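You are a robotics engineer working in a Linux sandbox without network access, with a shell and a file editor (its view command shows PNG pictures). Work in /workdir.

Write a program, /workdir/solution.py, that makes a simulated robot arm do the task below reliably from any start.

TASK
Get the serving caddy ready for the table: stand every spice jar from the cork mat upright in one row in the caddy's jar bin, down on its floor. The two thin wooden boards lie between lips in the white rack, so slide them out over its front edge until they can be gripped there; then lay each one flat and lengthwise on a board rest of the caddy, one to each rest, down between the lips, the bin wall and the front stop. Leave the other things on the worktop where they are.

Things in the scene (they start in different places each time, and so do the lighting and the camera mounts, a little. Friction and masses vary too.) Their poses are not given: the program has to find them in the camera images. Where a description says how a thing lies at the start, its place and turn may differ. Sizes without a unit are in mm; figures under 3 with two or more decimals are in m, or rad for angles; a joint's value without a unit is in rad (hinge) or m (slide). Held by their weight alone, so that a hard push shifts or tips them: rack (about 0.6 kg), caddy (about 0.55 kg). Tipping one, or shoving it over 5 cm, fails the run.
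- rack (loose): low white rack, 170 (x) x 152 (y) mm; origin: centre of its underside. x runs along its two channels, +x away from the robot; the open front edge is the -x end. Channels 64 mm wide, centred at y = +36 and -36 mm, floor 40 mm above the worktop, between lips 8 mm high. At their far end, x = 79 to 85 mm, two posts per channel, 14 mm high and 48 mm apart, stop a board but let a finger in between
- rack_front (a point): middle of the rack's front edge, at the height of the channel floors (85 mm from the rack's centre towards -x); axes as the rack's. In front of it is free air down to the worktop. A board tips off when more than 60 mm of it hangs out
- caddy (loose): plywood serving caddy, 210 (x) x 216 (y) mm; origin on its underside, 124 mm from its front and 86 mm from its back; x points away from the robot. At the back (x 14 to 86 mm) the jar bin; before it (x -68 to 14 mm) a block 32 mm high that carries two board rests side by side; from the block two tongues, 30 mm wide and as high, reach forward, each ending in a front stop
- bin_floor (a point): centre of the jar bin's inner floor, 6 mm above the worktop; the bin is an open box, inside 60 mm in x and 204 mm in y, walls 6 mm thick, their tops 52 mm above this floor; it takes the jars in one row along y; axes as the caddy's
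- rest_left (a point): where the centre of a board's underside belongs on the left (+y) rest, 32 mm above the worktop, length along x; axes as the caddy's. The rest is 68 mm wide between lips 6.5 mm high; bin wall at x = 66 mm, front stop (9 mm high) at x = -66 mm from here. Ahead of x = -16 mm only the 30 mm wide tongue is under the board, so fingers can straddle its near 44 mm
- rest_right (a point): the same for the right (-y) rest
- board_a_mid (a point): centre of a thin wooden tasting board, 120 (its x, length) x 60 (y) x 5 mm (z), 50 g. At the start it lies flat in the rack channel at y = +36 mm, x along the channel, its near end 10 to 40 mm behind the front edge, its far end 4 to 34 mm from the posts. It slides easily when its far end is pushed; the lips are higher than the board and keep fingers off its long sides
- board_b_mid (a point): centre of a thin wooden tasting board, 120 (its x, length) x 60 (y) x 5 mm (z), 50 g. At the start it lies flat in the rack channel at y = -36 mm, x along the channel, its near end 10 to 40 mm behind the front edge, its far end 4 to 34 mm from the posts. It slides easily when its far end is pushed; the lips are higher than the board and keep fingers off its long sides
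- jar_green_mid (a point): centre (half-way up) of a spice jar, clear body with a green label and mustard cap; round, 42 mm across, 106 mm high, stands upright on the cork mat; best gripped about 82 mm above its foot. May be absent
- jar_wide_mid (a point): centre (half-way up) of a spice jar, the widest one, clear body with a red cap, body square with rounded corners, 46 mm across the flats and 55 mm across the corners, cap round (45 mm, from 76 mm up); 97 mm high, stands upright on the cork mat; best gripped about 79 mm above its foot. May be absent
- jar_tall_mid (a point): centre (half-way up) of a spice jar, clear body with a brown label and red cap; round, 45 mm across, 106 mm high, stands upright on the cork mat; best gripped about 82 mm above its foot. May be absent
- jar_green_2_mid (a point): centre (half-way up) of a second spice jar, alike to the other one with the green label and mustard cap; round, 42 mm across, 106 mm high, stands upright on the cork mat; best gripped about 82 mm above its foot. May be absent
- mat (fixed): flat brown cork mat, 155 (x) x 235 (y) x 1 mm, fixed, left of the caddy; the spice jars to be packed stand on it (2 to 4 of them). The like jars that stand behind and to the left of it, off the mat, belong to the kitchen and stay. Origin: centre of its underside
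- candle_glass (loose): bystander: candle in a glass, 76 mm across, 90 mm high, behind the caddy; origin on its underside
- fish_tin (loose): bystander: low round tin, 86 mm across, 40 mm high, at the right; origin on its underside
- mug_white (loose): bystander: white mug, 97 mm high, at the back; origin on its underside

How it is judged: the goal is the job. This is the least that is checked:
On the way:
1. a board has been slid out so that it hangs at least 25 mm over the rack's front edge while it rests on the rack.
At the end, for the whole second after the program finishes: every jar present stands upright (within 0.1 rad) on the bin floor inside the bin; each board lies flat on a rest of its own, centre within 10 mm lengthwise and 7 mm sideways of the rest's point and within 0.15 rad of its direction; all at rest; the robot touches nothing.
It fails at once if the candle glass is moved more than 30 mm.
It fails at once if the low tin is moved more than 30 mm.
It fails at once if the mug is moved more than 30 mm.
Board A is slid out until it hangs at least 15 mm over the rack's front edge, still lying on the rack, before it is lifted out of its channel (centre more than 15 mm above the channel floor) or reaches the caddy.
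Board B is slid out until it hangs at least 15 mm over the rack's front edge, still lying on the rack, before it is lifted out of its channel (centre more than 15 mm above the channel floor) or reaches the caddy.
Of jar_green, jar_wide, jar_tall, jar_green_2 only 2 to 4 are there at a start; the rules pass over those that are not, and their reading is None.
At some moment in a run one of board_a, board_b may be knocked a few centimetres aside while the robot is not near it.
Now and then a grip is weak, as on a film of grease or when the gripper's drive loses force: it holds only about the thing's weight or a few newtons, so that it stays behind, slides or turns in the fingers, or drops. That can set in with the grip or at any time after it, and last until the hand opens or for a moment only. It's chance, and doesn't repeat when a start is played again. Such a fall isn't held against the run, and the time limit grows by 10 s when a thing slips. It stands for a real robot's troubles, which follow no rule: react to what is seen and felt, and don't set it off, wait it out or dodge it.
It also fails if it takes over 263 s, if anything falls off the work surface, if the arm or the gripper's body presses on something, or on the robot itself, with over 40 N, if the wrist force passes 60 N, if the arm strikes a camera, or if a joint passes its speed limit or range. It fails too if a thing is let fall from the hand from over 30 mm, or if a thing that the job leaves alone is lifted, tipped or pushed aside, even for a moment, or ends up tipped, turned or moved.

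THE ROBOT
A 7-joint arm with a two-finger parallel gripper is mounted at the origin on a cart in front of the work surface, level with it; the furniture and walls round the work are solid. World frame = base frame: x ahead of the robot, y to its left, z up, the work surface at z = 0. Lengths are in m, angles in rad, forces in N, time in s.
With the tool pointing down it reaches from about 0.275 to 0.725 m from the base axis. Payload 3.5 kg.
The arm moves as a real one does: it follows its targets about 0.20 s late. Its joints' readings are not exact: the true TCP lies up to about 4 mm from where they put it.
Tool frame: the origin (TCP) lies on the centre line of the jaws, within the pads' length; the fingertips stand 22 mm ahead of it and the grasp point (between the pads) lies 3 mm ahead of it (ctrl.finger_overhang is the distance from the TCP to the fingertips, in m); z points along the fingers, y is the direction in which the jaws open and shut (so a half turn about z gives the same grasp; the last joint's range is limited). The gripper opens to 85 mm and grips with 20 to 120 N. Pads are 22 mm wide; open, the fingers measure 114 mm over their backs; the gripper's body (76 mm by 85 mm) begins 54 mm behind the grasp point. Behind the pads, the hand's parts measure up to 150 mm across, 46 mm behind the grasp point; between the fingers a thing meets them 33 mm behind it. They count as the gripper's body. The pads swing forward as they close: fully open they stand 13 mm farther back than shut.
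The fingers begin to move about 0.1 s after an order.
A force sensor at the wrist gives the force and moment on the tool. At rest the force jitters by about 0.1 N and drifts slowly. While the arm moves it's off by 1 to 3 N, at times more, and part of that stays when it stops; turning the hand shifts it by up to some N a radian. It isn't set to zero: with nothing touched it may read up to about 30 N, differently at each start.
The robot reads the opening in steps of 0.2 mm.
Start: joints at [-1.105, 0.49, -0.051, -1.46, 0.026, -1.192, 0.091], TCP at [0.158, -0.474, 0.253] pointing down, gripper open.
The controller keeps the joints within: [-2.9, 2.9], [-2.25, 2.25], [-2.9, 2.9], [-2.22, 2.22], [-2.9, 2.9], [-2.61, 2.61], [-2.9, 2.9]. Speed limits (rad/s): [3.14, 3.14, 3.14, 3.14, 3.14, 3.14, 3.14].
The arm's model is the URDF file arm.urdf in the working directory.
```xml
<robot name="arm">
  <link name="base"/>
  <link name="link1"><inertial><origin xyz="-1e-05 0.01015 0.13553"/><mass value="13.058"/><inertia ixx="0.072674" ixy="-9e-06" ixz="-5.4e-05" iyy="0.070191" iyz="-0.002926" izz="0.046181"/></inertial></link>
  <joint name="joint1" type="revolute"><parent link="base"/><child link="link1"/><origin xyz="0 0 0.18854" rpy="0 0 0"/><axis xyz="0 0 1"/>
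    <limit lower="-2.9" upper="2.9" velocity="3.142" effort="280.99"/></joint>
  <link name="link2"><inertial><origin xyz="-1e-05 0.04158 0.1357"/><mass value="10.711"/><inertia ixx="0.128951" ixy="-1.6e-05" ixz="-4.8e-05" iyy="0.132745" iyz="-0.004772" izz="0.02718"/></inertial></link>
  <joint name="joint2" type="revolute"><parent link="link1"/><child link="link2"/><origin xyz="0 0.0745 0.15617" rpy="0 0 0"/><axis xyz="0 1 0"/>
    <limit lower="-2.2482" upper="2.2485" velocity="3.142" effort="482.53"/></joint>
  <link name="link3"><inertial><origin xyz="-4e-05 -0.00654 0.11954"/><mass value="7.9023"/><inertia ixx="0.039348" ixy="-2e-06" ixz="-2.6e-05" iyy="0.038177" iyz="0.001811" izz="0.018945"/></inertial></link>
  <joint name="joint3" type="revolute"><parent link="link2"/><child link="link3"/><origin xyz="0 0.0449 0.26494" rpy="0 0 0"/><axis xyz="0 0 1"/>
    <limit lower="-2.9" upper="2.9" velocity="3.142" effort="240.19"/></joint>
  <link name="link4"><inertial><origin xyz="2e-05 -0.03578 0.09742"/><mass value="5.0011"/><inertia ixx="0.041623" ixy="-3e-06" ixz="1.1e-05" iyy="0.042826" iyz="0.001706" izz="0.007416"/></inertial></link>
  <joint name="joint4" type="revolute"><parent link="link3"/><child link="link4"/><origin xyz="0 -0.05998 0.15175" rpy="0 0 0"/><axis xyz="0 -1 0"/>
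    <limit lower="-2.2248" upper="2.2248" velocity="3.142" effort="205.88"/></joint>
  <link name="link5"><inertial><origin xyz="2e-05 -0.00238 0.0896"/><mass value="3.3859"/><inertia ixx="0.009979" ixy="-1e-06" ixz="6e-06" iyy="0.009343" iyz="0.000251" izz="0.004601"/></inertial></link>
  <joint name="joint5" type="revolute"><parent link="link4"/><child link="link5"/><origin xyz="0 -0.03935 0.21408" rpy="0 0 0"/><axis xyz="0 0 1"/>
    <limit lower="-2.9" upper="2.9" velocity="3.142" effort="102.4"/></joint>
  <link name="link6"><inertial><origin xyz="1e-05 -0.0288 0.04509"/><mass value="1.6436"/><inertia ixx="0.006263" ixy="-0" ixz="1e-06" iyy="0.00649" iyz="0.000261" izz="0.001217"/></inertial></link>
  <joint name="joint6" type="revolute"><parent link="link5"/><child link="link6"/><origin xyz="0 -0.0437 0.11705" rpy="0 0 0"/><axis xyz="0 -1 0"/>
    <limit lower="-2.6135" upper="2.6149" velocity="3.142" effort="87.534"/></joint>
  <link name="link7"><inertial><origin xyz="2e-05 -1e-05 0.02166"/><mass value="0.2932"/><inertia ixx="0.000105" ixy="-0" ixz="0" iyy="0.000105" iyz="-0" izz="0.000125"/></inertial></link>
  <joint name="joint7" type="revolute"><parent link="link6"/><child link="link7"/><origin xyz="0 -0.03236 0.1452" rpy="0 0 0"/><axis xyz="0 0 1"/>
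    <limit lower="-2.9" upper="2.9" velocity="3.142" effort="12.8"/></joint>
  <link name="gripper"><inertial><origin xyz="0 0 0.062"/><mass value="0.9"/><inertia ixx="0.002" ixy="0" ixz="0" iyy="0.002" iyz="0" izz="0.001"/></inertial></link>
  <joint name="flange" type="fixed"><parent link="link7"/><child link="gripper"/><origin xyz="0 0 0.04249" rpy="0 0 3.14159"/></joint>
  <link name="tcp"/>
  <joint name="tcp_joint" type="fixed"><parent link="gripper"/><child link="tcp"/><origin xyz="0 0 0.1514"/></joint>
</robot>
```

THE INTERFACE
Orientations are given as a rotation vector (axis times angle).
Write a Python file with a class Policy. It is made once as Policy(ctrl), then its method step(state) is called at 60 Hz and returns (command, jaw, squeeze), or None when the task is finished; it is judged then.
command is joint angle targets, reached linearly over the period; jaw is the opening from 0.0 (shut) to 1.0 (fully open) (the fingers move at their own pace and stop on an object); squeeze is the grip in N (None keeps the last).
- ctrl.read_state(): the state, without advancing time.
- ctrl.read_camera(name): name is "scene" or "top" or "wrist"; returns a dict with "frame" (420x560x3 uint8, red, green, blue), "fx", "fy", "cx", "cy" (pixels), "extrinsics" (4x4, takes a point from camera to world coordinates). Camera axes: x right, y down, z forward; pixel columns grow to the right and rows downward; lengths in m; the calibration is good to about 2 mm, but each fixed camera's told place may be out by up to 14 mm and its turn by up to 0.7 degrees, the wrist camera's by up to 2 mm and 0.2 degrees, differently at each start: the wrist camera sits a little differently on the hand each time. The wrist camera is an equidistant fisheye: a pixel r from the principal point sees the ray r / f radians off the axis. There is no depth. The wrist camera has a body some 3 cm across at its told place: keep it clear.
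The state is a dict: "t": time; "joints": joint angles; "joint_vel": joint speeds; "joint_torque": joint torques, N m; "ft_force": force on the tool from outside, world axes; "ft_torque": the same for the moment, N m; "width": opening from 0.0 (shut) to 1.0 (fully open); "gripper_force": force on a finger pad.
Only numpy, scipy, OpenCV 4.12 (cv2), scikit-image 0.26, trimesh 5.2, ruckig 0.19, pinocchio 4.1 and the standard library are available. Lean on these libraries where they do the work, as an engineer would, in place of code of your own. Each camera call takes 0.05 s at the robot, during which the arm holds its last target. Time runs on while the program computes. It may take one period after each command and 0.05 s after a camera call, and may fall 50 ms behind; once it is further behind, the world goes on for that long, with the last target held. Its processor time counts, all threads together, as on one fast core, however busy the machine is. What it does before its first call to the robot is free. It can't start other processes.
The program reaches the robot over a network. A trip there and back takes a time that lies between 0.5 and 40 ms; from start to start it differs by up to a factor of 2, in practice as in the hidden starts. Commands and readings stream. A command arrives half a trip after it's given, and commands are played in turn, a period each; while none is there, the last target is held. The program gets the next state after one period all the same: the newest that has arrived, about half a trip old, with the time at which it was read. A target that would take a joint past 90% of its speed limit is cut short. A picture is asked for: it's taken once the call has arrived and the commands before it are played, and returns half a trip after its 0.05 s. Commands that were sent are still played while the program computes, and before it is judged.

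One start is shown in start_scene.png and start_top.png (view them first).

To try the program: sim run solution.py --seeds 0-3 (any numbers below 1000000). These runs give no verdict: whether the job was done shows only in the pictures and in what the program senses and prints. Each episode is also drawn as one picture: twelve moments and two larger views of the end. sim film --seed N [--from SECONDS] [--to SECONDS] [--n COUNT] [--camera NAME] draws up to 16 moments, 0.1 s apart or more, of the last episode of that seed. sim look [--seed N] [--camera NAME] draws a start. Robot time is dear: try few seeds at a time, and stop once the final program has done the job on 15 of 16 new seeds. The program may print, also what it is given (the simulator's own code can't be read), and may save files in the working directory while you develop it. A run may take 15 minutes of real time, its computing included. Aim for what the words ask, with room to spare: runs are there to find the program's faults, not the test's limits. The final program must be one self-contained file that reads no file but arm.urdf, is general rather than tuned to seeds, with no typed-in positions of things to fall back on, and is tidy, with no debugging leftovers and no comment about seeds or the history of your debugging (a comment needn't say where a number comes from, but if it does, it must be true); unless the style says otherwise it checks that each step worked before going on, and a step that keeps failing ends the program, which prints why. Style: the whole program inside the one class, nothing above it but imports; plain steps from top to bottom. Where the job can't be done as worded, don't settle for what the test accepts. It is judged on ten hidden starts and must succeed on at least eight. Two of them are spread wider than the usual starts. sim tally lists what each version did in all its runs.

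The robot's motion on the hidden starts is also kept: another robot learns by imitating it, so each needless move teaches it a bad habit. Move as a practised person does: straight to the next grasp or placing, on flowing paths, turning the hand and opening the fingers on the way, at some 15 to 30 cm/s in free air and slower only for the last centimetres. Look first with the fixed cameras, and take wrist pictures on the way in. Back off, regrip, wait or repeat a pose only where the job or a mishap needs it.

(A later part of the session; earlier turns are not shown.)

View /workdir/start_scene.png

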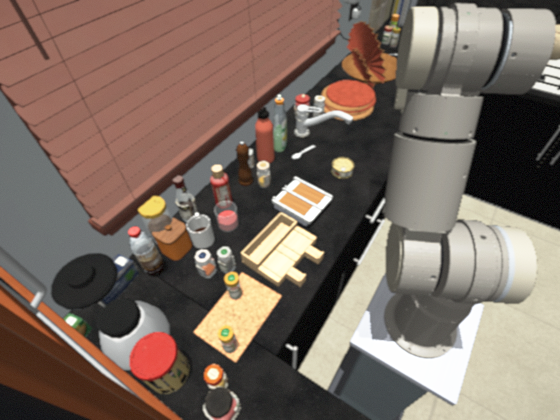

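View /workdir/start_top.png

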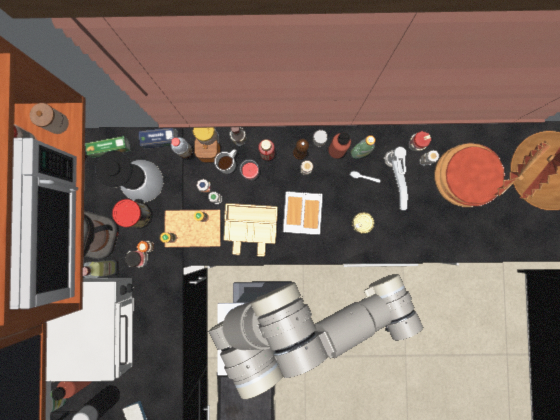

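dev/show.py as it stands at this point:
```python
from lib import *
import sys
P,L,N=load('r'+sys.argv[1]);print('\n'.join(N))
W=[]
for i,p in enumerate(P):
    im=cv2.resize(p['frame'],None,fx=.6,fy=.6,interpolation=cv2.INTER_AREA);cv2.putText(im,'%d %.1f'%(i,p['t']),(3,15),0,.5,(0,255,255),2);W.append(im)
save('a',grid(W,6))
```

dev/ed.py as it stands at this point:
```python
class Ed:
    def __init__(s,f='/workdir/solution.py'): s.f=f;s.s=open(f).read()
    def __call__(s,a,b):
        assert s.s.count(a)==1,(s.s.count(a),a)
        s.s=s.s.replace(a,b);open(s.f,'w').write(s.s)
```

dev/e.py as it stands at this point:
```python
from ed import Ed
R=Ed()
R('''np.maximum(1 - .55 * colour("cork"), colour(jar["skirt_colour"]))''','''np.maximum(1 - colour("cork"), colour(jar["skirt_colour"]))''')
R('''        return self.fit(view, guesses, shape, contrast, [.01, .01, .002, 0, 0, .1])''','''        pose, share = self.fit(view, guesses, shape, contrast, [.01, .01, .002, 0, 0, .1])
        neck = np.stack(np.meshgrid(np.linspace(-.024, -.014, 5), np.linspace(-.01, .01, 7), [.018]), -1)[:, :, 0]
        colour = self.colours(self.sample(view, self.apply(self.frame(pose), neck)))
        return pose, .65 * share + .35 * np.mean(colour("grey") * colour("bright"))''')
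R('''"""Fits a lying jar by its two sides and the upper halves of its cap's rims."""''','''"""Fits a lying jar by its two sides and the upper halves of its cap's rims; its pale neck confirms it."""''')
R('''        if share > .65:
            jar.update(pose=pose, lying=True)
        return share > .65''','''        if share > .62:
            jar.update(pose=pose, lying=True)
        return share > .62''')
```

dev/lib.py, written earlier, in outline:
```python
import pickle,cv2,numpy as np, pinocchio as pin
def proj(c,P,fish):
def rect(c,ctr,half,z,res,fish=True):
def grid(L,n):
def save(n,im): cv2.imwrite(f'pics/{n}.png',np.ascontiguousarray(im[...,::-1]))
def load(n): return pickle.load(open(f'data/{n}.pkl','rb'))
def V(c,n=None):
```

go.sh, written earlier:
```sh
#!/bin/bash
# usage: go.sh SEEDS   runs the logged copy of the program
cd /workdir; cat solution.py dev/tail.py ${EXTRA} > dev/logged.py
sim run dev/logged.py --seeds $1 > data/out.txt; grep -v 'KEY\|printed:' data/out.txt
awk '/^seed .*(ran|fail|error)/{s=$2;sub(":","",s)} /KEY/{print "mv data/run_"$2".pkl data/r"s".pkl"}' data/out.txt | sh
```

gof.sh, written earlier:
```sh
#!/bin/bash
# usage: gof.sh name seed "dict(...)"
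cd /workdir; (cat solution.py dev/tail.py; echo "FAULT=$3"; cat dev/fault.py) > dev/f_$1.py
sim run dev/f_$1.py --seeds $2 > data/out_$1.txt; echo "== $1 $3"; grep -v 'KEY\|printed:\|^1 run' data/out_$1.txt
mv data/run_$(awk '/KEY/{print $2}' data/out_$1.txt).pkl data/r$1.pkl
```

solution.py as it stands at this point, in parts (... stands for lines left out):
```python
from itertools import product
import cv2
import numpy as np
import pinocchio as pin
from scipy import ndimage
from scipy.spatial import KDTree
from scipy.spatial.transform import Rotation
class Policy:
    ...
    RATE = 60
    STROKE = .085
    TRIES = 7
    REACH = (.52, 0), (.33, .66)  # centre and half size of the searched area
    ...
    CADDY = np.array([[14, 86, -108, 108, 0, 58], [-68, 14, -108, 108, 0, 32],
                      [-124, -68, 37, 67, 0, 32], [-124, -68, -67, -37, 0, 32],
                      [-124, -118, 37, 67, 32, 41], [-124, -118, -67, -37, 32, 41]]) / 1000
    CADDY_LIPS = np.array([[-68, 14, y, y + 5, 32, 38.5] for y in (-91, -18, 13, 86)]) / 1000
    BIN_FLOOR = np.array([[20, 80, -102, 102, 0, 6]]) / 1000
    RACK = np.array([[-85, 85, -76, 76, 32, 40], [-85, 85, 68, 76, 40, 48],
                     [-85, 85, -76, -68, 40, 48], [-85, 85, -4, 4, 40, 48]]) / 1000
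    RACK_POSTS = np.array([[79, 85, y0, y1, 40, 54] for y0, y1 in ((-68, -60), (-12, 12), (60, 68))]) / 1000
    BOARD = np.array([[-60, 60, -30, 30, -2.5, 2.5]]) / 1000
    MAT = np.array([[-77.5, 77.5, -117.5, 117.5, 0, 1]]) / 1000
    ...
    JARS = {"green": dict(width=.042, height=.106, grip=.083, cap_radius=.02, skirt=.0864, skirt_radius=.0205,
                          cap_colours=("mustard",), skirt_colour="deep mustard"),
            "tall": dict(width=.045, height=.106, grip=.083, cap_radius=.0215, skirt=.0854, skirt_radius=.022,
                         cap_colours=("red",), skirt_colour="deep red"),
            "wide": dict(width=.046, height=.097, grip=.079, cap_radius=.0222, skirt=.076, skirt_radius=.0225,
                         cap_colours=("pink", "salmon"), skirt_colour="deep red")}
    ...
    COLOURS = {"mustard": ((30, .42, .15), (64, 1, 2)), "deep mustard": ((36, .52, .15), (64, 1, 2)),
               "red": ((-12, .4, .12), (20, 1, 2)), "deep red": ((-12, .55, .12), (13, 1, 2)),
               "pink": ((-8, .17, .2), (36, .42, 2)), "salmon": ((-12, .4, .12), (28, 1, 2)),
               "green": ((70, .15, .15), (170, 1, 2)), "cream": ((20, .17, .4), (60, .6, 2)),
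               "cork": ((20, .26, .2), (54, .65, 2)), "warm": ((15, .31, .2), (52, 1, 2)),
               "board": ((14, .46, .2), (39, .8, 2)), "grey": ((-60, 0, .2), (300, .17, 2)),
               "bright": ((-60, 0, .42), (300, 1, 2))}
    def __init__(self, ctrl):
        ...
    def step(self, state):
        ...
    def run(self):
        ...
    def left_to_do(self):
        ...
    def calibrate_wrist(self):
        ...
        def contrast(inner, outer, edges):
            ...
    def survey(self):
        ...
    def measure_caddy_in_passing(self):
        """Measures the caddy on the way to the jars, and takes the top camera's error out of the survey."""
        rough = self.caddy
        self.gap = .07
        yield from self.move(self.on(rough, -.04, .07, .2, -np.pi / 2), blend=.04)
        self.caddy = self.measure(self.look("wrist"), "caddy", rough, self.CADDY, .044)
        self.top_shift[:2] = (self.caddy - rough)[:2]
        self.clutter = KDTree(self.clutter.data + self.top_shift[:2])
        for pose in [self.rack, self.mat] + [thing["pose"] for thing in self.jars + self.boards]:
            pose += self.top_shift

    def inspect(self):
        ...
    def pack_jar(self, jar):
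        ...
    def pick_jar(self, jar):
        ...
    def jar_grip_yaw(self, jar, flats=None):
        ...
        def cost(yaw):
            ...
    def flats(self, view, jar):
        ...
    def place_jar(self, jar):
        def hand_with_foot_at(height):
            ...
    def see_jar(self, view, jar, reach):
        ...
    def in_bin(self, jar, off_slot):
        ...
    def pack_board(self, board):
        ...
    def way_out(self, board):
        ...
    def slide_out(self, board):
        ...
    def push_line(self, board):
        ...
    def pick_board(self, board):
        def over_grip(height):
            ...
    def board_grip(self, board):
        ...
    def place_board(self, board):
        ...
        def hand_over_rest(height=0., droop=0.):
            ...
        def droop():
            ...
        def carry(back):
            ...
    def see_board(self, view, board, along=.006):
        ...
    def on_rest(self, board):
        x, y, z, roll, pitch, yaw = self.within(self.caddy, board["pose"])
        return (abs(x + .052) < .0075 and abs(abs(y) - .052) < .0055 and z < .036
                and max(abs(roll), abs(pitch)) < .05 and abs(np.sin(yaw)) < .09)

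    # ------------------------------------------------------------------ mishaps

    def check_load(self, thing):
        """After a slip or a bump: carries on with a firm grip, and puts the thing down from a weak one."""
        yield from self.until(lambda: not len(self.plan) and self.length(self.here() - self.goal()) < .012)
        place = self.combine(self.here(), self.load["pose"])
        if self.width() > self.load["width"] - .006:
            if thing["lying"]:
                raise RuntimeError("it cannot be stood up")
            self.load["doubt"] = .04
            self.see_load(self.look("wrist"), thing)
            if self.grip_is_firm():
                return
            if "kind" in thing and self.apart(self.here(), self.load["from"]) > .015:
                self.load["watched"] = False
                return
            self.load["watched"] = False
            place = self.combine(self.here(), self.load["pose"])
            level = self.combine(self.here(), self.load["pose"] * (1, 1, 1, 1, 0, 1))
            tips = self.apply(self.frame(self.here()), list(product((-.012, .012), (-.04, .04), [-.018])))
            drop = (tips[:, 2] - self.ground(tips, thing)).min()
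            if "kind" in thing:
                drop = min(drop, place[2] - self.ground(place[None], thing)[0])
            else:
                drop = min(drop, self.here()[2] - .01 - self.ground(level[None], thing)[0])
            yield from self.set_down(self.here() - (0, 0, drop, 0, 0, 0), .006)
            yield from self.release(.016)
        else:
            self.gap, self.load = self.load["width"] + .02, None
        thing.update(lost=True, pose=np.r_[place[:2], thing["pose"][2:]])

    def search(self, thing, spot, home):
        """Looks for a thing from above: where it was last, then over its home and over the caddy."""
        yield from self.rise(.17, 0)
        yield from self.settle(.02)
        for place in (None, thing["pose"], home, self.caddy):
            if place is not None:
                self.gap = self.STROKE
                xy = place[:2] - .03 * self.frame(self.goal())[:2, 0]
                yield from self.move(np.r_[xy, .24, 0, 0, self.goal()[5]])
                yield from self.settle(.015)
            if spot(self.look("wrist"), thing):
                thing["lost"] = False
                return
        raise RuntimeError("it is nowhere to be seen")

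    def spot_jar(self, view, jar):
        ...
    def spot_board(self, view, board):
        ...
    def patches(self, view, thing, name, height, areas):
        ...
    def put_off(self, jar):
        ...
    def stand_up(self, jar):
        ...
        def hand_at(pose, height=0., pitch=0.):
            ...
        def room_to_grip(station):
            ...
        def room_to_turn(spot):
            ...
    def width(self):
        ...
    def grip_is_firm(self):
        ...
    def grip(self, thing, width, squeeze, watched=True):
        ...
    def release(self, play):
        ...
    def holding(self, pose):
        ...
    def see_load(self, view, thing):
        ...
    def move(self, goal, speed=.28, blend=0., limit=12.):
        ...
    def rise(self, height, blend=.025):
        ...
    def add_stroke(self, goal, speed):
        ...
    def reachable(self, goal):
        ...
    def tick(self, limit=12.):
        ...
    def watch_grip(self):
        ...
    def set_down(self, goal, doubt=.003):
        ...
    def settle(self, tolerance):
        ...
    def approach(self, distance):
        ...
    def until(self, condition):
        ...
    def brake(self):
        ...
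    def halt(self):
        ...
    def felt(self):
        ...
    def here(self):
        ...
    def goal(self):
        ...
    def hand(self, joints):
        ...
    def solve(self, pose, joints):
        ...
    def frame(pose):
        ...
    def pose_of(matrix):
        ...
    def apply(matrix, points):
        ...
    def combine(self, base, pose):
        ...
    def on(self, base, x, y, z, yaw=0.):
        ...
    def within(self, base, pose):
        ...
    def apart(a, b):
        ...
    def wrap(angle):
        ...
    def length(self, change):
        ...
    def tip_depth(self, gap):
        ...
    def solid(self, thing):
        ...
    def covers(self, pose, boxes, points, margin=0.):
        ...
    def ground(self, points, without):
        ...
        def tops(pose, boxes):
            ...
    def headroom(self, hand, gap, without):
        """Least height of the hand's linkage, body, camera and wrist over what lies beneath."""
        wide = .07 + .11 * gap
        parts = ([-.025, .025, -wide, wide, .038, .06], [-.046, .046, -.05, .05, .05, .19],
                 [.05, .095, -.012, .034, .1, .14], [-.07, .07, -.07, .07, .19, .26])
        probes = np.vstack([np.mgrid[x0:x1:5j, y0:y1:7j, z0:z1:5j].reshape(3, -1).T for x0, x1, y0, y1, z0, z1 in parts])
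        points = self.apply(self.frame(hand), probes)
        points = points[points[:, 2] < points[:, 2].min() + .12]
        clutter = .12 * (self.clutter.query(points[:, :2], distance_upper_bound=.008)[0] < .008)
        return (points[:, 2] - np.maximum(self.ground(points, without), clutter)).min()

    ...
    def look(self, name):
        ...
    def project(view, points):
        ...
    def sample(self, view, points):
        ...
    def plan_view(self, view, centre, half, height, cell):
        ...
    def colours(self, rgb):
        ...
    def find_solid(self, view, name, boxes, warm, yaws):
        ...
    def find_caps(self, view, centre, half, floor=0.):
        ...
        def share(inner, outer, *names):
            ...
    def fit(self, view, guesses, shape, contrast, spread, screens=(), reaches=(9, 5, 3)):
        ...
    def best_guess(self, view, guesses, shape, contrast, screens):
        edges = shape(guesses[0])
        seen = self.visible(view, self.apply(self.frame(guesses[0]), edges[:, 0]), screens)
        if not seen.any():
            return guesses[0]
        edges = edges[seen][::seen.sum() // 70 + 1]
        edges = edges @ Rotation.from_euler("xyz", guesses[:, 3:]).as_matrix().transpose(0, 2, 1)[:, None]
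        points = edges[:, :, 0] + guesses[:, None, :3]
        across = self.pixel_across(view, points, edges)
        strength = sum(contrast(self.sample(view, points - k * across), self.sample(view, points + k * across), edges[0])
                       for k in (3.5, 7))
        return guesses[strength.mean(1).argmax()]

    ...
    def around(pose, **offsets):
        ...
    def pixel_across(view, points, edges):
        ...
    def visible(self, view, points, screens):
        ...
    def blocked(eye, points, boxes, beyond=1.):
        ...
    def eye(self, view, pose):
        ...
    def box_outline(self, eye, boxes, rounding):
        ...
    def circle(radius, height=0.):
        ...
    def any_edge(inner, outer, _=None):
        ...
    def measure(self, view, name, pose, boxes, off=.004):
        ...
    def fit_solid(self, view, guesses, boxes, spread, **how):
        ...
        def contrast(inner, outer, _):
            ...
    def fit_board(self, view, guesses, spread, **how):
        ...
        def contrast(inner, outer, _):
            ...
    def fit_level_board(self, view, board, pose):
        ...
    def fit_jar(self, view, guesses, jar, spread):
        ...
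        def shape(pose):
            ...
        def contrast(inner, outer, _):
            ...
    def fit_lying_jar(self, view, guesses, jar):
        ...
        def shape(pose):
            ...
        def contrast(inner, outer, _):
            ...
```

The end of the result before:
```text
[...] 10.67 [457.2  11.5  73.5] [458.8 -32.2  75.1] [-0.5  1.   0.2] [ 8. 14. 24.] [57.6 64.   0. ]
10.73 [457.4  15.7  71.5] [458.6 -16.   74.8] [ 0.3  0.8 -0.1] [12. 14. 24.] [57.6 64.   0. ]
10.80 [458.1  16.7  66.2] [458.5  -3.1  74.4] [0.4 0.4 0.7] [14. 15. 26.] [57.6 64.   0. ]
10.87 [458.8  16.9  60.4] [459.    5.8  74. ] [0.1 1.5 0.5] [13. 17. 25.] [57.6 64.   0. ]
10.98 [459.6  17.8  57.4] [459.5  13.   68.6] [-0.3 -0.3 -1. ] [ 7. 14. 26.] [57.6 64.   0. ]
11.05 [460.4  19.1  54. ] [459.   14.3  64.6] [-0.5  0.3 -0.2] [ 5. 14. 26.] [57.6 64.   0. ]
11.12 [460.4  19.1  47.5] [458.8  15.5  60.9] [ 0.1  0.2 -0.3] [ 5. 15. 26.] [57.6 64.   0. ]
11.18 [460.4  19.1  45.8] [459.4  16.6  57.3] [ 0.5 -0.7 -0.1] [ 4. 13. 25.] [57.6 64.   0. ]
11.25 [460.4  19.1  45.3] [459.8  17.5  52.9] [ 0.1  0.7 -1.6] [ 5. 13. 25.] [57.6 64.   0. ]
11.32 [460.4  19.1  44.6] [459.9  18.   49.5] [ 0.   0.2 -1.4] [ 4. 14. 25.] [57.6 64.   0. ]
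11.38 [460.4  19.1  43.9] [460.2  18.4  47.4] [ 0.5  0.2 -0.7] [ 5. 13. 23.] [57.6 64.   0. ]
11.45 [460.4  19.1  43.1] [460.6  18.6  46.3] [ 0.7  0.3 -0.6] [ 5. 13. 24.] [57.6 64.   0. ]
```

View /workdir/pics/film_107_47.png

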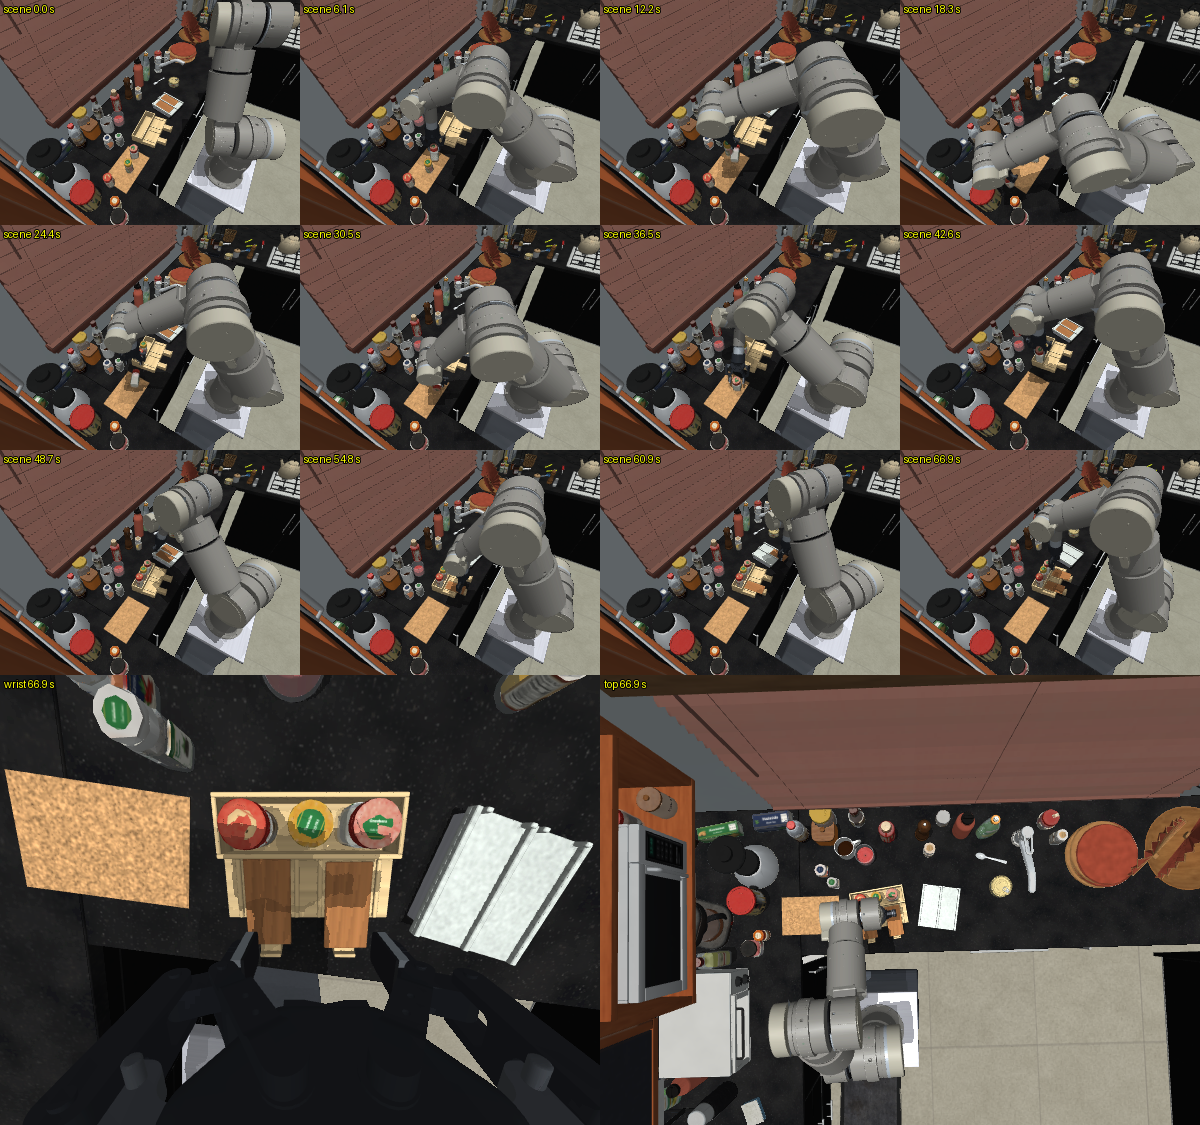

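```bash
cd /workdir; cat >> dev/fault.py <<'EOF'
    def grip(s,thing,*a,**k):
        if FAULT.get('lean') and not s.fired:
            s.fired=1;h=s.here();g=s.goal();g[4]=-FAULT['lean'];g[2]-=.003;yield from s.move(g,speed=.1);yield from s.settle(.002)
            yield from super().grip(thing,*a,**k);s.load['pose']=s.load['first']=s.within(h,thing['pose'])*(1,0,1,0,0,0)
            yield from s.rise(.13,0);g=s.goal();g[4]=0;yield from s.move(g,speed=.15);raise RuntimeError('drooped')
        yield from super().grip(thing,*a,**k)
EOF
dev/gof.sh K 49 "dict(only='board',lean=.55)" & dev/gof.sh L 49 "dict(only='board',after=1.0,ticks=6,by=.0015)" & wait; for n in L K; do python dev/show.py $n | cut -c1-170 | grep -A30 'grip first' | grep -v spot_; done
```

View /workdir/pics/a.png

```text
== L dict(only='board',after=1.0,ticks=6,by=.0015)
seed 49: ran (14.92 s, 0.35 s of it while the program computed)
  peaks (forces smoothed over 0.04 s; joint_speed as a share of its limit): {'wrist_N': 16.41, 'joint_speed': 0.56}
    10.2 s, first board: the grip went weak
    The caddy is ready.
seed 49 drawn, picture: /workdir/pics/film_109_49.png
== K dict(only='board',lean=.55)
seed 49: ran (18.28 s, 0.29 s of it while the program computed)
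  peaks (forces smoothed over 0.04 s; joint_speed as a share of its limit): {'wrist_N': 9.02, 'joint_speed': 0.71}
    12.2 s, first board: drooped
    The caddy is ready.
seed 49 drawn, picture: /workdir/pics/film_110_49.png
10.42 #3 grip first board 0.0587 [ 0.0334  0.     -0.0254  0.      0.      0.    ]
12.22 #3 BRAKE
12.38 #4 fit fit_board see_load [ 0.033   0.0011 -0.0292  0.0034  0.5242  0.0215] d [-0.0078  0.0011 -0.0188  0.0215] share 0.99 59ms
12.38 #5 fit fit_board see_load [ 0.0331  0.0011 -0.0292  0.0034  0.5242  0.0217] d [-0.0078  0.0011 -0.0188  0.0217] share 0.99 46ms
14.02 #6 fit fit_board see_load [ 0.033   0.0011 -0.0288  0.0027  0.524   0.0203] d [-0.0078  0.0011 -0.0183  0.0203] share 0.94 57ms
14.02 #6 fit fit_solid measure [ 0.5612 -0.013  -0.0004  0.      0.      0.2072] d [ 0.001   0.0021 -0.0012  0.0016] share 0.95 19ms
15.60 #6 touch True 0.0078 0.006
16.13 #7 fit fit_board see_board [ 0.504   0.029   0.0329  0.0033 -0.0004  0.2087] d [ 0.0044  0.0018 -0.0012  0.0015] share 0.96 15ms
16.13 #7 fit fit_board fit_level_board [ 0.504   0.029   0.0329  0.     -0.      0.2088] d [ 0.      0.     -0.0012  0.    ] share 0.96 7ms
16.13 #7 on_rest True [-0.0473  0.0529  0.0345 -0.     -0.      0.0016]
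9.08 #3 grip first board 0.0585 [ 0.0398  0.     -0.0082  0.      0.     -0.    ]
9.43 #4 fit fit_board see_load [ 0.0404  0.0004 -0.0113  0.0003  0.0148  0.0005] d [ 0.0006  0.0004 -0.0031  0.0005] share 0.90 54ms
10.60 #4 FAULT [ 0.4588 -0.0501  0.0755 -0.0001 -0.0005  0.1727]
10.87 #5 fit fit_board see_load [ 0.0404  0.0004 -0.0111  0.0008  0.0131 -0.0004] d [ 0.0006  0.0004 -0.0029 -0.0004] share 0.91 55ms
10.87 #5 fit fit_solid measure [ 0.5615 -0.0128  0.0002  0.      0.      0.2073] d [ 0.0013  0.0023 -0.0006  0.0015] share 0.97 22ms
11.62 #5 touch True 0.0012 0.003
12.22 #6 fit fit_board see_board [0.5    0.0275 0.033  0.0075 0.0029 0.208 ] d [ 0.0001  0.0001 -0.0017  0.0006] share 0.96 24ms
12.22 #6 fit fit_board fit_level_board [0.4999 0.0275 0.0331 0.     0.     0.2076] d [-0.0001  0.     -0.0016 -0.0004] share 0.96 13ms
12.22 #6 on_rest True [-0.052   0.0521  0.0345 -0.     -0.      0.0002]
mv: cannot stat 'data/run_5288453.pkl': No such file or directory
```

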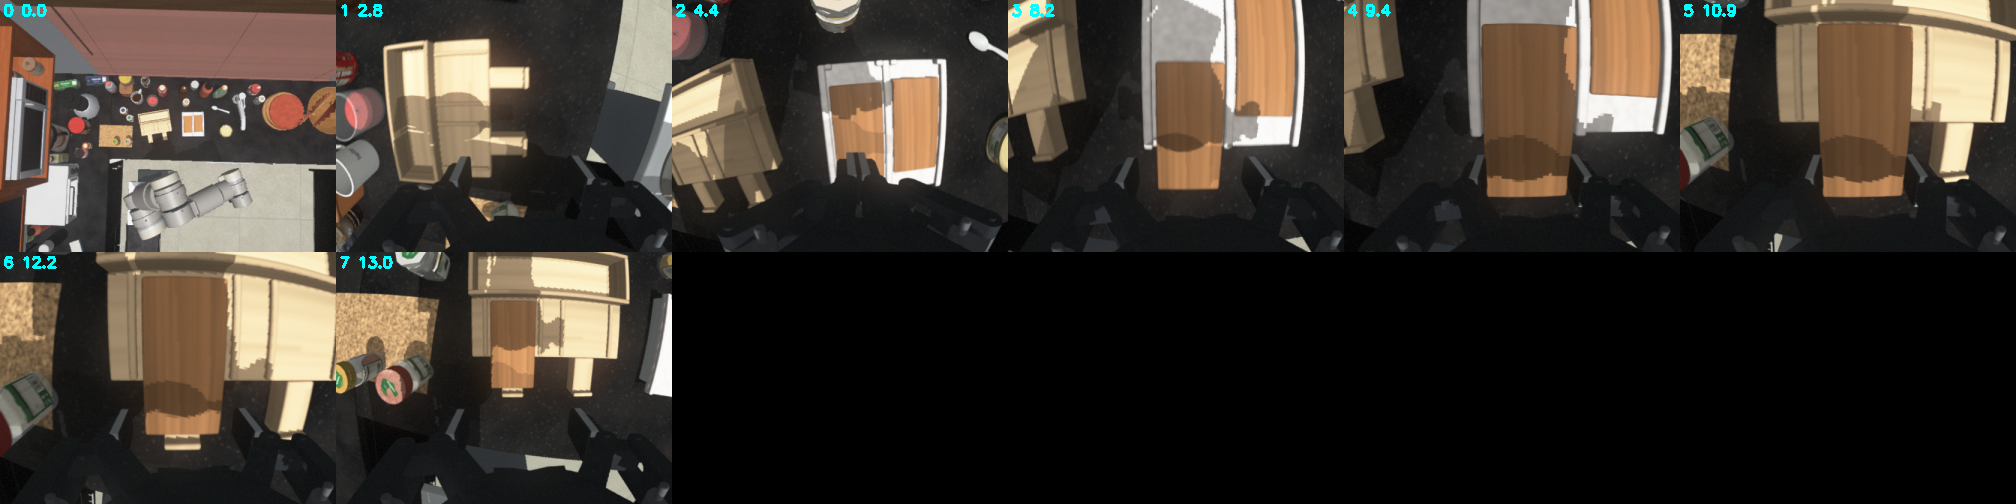

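```bash
cd /workdir/dev && cat > e.py <<'EOF'
from ed import Ed
R=Ed()
R('''        self.caddy = self.measure(self.look("wrist"), "caddy", rough, self.CADDY, .044)
''','''        try:
            self.caddy = self.measure(self.look("wrist"), "caddy", rough, self.CADDY, .044)
        except RuntimeError:
            yield from self.settle(.003)
            self.caddy = self.measure(self.look("wrist"), "caddy", rough, self.CADDY, .044)
''')
R('''        strength = sum(contrast(self.sample(view, points - k * across), self.sample(view, points + k * across), edges[0])
                       for k in (3.5, 7))
''','''        strength = sum(contrast(self.sample(view, points - step), self.sample(view, points + step), edges[0])
                       for step in (3.5 * across, 7 * across))
''')
R('''        probes = np.vstack([np.mgrid[x0:x1:5j, y0:y1:7j, z0:z1:5j].reshape(3, -1).T for x0, x1, y0, y1, z0, z1 in parts])
        points = self.apply(self.frame(hand), probes)
''','''        probes = [np.mgrid[x0:x1:5j, y0:y1:7j, z0:z1:5j].reshape(3, -1).T for x0, x1, y0, y1, z0, z1 in parts]
        points = self.apply(self.frame(hand), np.vstack(probes))
''')
s=R.s;a=s.index('    def check_load');b=s.index('    def search(')
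R(s[a:b],'''    def check_load(self, thing):
        """After a slip or a bump: carries on with a firm grip, and puts the thing down from a weak one."""
        yield from self.until(lambda: not len(self.plan) and self.length(self.here() - self.goal()) < .012)
        held = self.width() > self.load["width"] - .006
        if held:
            if thing["lying"]:
                raise RuntimeError("it cannot be stood up")
            self.load["doubt"] = .04
            self.see_load(self.look("wrist"), thing)
            if self.grip_is_firm():
                return
            self.load["watched"] = False
            if "kind" in thing and self.apart(self.here(), self.load["from"]) > .015:
                return  # once under way, a jar is safest in the bin
        place = self.combine(self.here(), self.load["pose"])
        if held:
            yield from self.put_down(thing, place)
        else:
            self.gap, self.load = self.load["width"] + .02, None
        thing.update(lost=True, pose=np.r_[place[:2], thing["pose"][2:]])

    def put_down(self, thing, place):
        """Lowers the held thing onto whatever is beneath it, and lets go."""
        tips = self.apply(self.frame(self.here()), list(product((-.012, .012), (-.04, .04), [-.018])))
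        drop = (tips[:, 2] - self.ground(tips, thing)).min()
        if "kind" in thing:
            drop = min(drop, place[2] - self.ground(place[None], thing)[0])
        else:
            level = self.combine(self.here(), self.load["pose"] * (1, 1, 1, 1, 0, 1))
            drop = min(drop, self.here()[2] - .01 - self.ground(level[None], thing)[0])
        yield from self.set_down(self.here() - (0, 0, drop, 0, 0, 0), .006)
        yield from self.release(.016)

''')
EOF
python e.py; cd ..; awk 'length>120{print FILENAME":"NR": "length}' solution.py; python -m pyflakes solution.py 2>&1 | head; python - <<'EOF'
import re
s=open('/workdir/solution.py').read()
for n in re.findall(r'def (\w+)',s):
    if len(re.findall(r'\b'+n+r'\b',s))<2: print('unused',n)
for n in re.findall(r'"([a-z ]+)": \(\(',s):
    if s.count('"'+n+'"')<2: print('colour',n)
print(s.count('\n'))
EOF
grep -n '#' solution.py | grep -v '# ----'; dev/go.sh 50,57,4,44
```

```text
unused __init__
1182
22:    REACH = (.52, 0), (.33, .66)  # centre and half size of the searched area
24:    # Solids are rows of boxes (x0, x1, y0, y1, z0, z1) in the thing's own frame.
36:    # The skirt is the side of the cap; "skirt" is the height of its lower rim.
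44:    # Lowest and highest (hue, saturation, value) of each colour class.
61:        self.plan = np.zeros((0, 6))  # steps still to be added to the target, one row per period
64:        self.load = None  # what is known of the thing in the fingers
133:        # The jars to be packed are told from the kitchen's by their caps; some stand beside the mat's edge.
149:        # Clutter is whatever else is bright, except the floor, which runs out of the near side of the area.
388:            # The pads swing forward as they close, so feel for the surface and leave them room.
453:            # A drooping board is laid down far end first, and turns level in a light grip.
501:                return  # once under way, a jar is safest in the bin
548:        # A lying jar is posed at the middle of its cap, with x from foot to cap.
569:            fits.append((pose, share + .05))  # of two equal fits, the level one is the likelier
907:            # A picture taken on the move is smeared over the time before its told pose.
seed 50: ran (49.72 s, 0.33 s of it while the program computed)
  peaks (forces smoothed over 0.04 s; joint_speed as a share of its limit): {'wrist_N': 23.29, 'joint_speed': 0.62}
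    The caddy is ready.
seed 57: ran (44.98 s, 0.6 s of it while the program computed)
  peaks (forces smoothed over 0.04 s; joint_speed as a share of its limit): {'wrist_N': 24.6, 'joint_speed': 0.65}
    36.8 s, second board: the grip went weak
    37.0 s, second board: it left the fingers
    The caddy is ready.
seed 4: ran (46.53 s, 0.35 s of it while the program computed)
  peaks (forces smoothed over 0.04 s; joint_speed as a share of its limit): {'wrist_N': 15.68, 'joint_speed': 0.62}
    18.4 s, green jar: the grip went weak
    The caddy is ready.
seed 44: ran (50.21 s, 0.57 s of it while the program computed)
  peaks (forces smoothed over 0.04 s; joint_speed as a share of its limit): {'wrist_N': 21.94, 'joint_speed': 0.61}
    6.7 s, green jar: the grip went weak
    41.3 s, second board: the grip went weak
    41.6 s, second board: it left the fingers
    The caddy is ready.
seed 4 drawn, picture: /workdir/pics/film_114_4.png
seed 44 drawn, picture: /workdir/pics/film_114_44.png
seed 50 drawn, picture: /workdir/pics/film_114_50.png
seed 57 drawn, picture: /workdir/pics/film_114_57.png
4 run
```

```bash
cd /workdir; for n in 57 44; do python dev/show.py $n | cut -c1-170 | grep -A16 'grip second' | grep -v 'spot_\|level' | head -24; done; python - <<'EOF'
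import sys;sys.path.insert(0,'dev')
from lib import *
for n in (50,57,44):
    P,L,N=load(f'r{n}');L=np.array(L);F=np.linalg.norm(L[:,10:13]-L[0,10:13],axis=1);ks=[]
    for k in np.argsort(-F)[:60]:
        if all(abs(L[k,0]-L[j,0])>1 for j in ks): ks.append(k);print(n,round(L[k,0],2),(L[k,10:13]-L[0,10:13]).round(),L[k,7:10],L[k,16].round())
W=[load(f'r{n}')[0][-1]['frame'] for n in (50,57,4,44,34,9)]
save('a',grid(W,3))
EOF
```

View /workdir/pics/a.png

```text
36.53 #17 grip second board 0.0585 [ 0.0397  0.     -0.0081  0.      0.     -0.    ]
36.77 #17 BRAKE
36.97 #18 fit fit_board see_load [ 0.0365  0.0012 -0.029   0.002   0.0117 -0.0017] d [-0.0032  0.0012 -0.0209 -0.0017] share 1.00 43ms
37.03 #18 BRAKE
37.95 #19 on_rest False [-0.1043 -0.2372  0.0425 -0.     -0.     -0.1617]
38.73 #20 fit fit_solid measure [ 0.4681 -0.199   0.0002 -0.      0.     -0.0593] d [-0.0015 -0.      0.      0.0006] share 0.72 19ms
38.73 #20 fit fit_solid measure [ 0.4681 -0.199   0.0002 -0.      0.     -0.0593] d [-0.0015 -0.      0.      0.0005] share 0.72 34ms
38.73 #20 fit fit_board see_board [ 0.3937 -0.2316  0.0421  0.0035  0.0023 -0.0632] d [ 0.0001 -0.0001 -0.0005  0.001 ] share 1.00 54ms
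--
39.83 #20 grip second board 0.0585 [ 0.0396  0.     -0.0081  0.      0.     -0.    ]
40.18 #21 fit fit_board see_load [ 0.0391  0.0004 -0.0085  0.0018 -0.0401 -0.0003] d [-0.0005  0.0004 -0.0004 -0.0003] share 0.91 53ms
41.33 #22 fit fit_board see_load [ 0.0394  0.0001 -0.0094  0.0021 -0.0227 -0.0052] d [-0.0002  0.0001 -0.0012 -0.0052] share 0.95 56ms
41.33 #22 fit fit_solid measure [0.4735 0.0157 0.0002 0.     0.     0.0962] d [-0.0008  0.0009  0.     -0.0013] share 0.86 19ms
42.12 #22 touch True 0.0006 0.003
42.72 #23 fit fit_board see_board [ 0.4276 -0.0409  0.0319  0.0085  0.0043  0.0944] d [ 0.0008  0.0002 -0.0028 -0.0018] share 1.00 19ms
42.72 #23 on_rest True [-0.0512 -0.0518  0.0345 -0.     -0.     -0.0015]
43.62 #24 fit fit_jar see_jar [ 0.5294 -0.0395  0.0051  0.      0.      0.    ] d [0.0002 0.0008 0.0002 0.    ] share 0.91 8ms
43.62 #24 in_bin True [ 0.0003  0.002  -0.0011]
43.62 #24 fit fit_jar see_jar [ 0.5235  0.0218  0.0058 -0.     -0.     -0.    ] d [-0.0003  0.0008  0.0009 -0.    ] share 0.90 8ms
43.62 #24 in_bin True [ 0.0003  0.0028 -0.0004]
43.62 #24 fit fit_jar see_jar [ 0.5174  0.0825  0.0057 -0.      0.     -0.    ] d [-0.     -0.0018  0.0004 -0.    ] share 0.92 12ms
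43.62 #24 in_bin True [ 0.0001  0.0015 -0.0004]
43.62 #24 fit fit_board see_board [ 0.4173  0.062   0.0324 -0.0108  0.0001  0.0955] d [-0.0008  0.     -0.0023 -0.0022] share 1.00 19ms
43.62 #24 on_rest True [-0.0514  0.0514  0.0345 -0.     -0.     -0.0013]
41.08 #18 grip second board 0.0585 [ 0.0399  0.     -0.0084  0.      0.     -0.    ]
41.32 #18 BRAKE
41.52 #19 fit fit_board see_load [ 0.0407  0.0017 -0.0281 -0.0005  0.015   0.0057] d [ 0.0008  0.0017 -0.0197  0.0057] share 0.99 48ms
41.58 #19 BRAKE
42.48 #20 on_rest False [ 0.0531 -0.3624  0.0425 -0.      0.      0.2627]
43.25 #21 fit fit_solid measure [ 0.5697 -0.3315  0.0006  0.     -0.      0.2007] d [ 0.0011  0.0002 -0.      0.002 ] share 0.85 15ms
43.25 #21 fit fit_board see_board [ 0.5076 -0.3801  0.0411  0.0009 -0.0113  0.2074] d [-0.0002 -0.     -0.0021  0.0007] share 1.00 55ms
44.35 #21 grip second board 0.0585 [ 0.0397  0.     -0.0083  0.      0.     -0.    ]
44.72 #22 fit fit_board see_load [ 0.0403  0.0003 -0.011  -0.0013  0.005   0.0005] d [ 0.0006  0.0003 -0.0027  0.0005] share 0.91 55ms
46.58 #23 fit fit_board see_load [ 0.0404  0.0003 -0.0111  0.0007  0.0077 -0.0007] d [ 0.0006  0.0003 -0.0028 -0.0007] share 0.88 47ms
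46.58 #23 fit fit_solid measure [ 0.4744 -0.0149  0.0003  0.     -0.     -0.0571] d [-0.0007  0.0004 -0.0003 -0.0012] share 1.00 23ms
47.35 #23 touch True 0.0008 0.003
47.95 #24 fit fit_board see_board [ 0.42   -0.0633  0.0332  0.0062  0.0098 -0.0562] d [ 0.0005  0.0006 -0.0017  0.0009] share 1.00 15ms
47.95 #24 on_rest True [-0.0517 -0.0513  0.0345 -0.      0.      0.0022]
48.86 #25 fit fit_jar see_jar [ 0.5211 -0.0793  0.006   0.      0.      0.    ] d [-0.001   0.001   0.0004  0.    ] share 0.85 7ms
48.86 #25 in_bin True [ 0.0003  0.0008 -0.0003]
48.86 #25 fit fit_jar see_jar [ 0.5256 -0.0179  0.006   0.     -0.     -0.    ] d [ 0.0008  0.0003 -0.0003 -0.    ] share 0.96 8ms
48.86 #25 in_bin True [ 0.0013 -0.     -0.0003]
48.86 #25 fit fit_jar see_jar [ 0.5288  0.0447  0.0076  0.     -0.      0.    ] d [ 0.0002 -0.0017 -0.      0.    ] share 0.82 7ms
48.86 #25 in_bin True [0.0009 0.0001 0.0012]
48.86 #25 fit fit_board see_board [ 0.4257  0.0405  0.0327 -0.0067  0.0022 -0.0534] d [-0.0008  0.0002 -0.0025 -0.0041] share 0.99 15ms
48.86 #25 on_rest True [-0.0517  0.0524  0.0345 -0.      0.      0.0025]
50 37.16 [-5.  1. 26.] [0.3797 0.0623 0.0432] 58.0
50 46.87 [-4.  2. 26.] [ 0.3823 -0.0412  0.0438] 58.0
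50 11.41 [-1.  1. 23.] [0.468  0.2577 0.0833] 45.0
50 17.89 [-1.  2. 15.] [0.5826 0.2674 0.0884] 41.0
50 24.23 [ 1.  1. 13.] [0.5017 0.3329 0.0882] 41.0
50 30.98 [-3.  1. 12.] [ 0.6306 -0.1601  0.0635] -0.0
50 27.5 [-2.  1. 12.] [0.5214 0.0876 0.0941] 41.0
50 7.88 [-2.  1. 12.] [ 0.5248 -0.0614  0.0935] 44.0
50 14.84 [-2.  1. 12.] [ 0.5237 -0.0091  0.0894] 45.0
50 21.15 [-2.  1. 11.] [0.5228 0.0391 0.0943] 41.0
50 4.51 [-0.  2. 11.] [0.4179 0.1715 0.0874] 44.0
50 40.94 [-2.  2.  9.] [ 0.6438 -0.2322  0.0636] -0.0
57 29.82 [-4.  2. 28.] [0.3798 0.0579 0.043 ] 58.0
57 42.18 [-5.  3. 28.] [ 0.3878 -0.045   0.0433] 58.0
57 24.19 [-4.  3. 15.] [ 0.5365 -0.1673  0.0634] -0.0
57 14.34 [-3.  1. 15.] [0.5236 0.0178 0.0935] 41.0
57 11.01 [ 1.  1. 15.] [0.439  0.2576 0.0875] 41.0
57 17.56 [-1.  1. 14.] [0.3857 0.3129 0.0877] 44.0
57 33.33 [-2.  4. 13.] [ 0.5373 -0.2386  0.0634] -0.0
57 20.92 [-3.  1. 13.] [0.5176 0.0791 0.0937] 44.0
57 7.84 [-2.  0. 13.] [ 0.5293 -0.0436  0.0936] 41.0
57 36.65 [-1.  2.  9.] [ 0.3586 -0.2308  0.0507] 58.0
57 4.67 [-1. -0. 10.] [0.4471 0.1755 0.0876] 41.0
57 27.44 [-2.  2.  9.] [ 0.3638 -0.158   0.0504] 58.0
44 47.43 [-4.  4. 25.] [ 0.3796 -0.0611  0.0438] 58.0
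44 33.78 [-5.  1. 23.] [0.3849 0.0421 0.0432] 58.0
44 12.82 [-2. -0. 20.] [0.4183 0.2214 0.0827] 45.0
44 19.83 [-1.  1. 14.] [0.4534 0.3942 0.0877] 41.0
44 16.22 [-1.  2. 13.] [ 0.524  -0.0183  0.0888] 45.0
44 23.55 [-2.  1. 13.] [0.5282 0.0437 0.0936] 41.0
44 27.19 [-2.  1. 10.] [ 0.6402 -0.2841  0.0636] -0.0
44 37.83 [-2.  2.  9.] [ 0.6437 -0.3455  0.0637] -0.0
44 4.92 [-1.  0.  8.] [0.5046 0.2355 0.0874] 41.0
44 30.64 [-1.  2.  8.] [ 0.4561 -0.3201  0.0507] 58.0
44 41.22 [-1.  1.  8.] [ 0.4702 -0.3905  0.0515] 58.0
44 8.99 [-1. -0.  8.] [ 0.5196 -0.081   0.1012] 40.0
```

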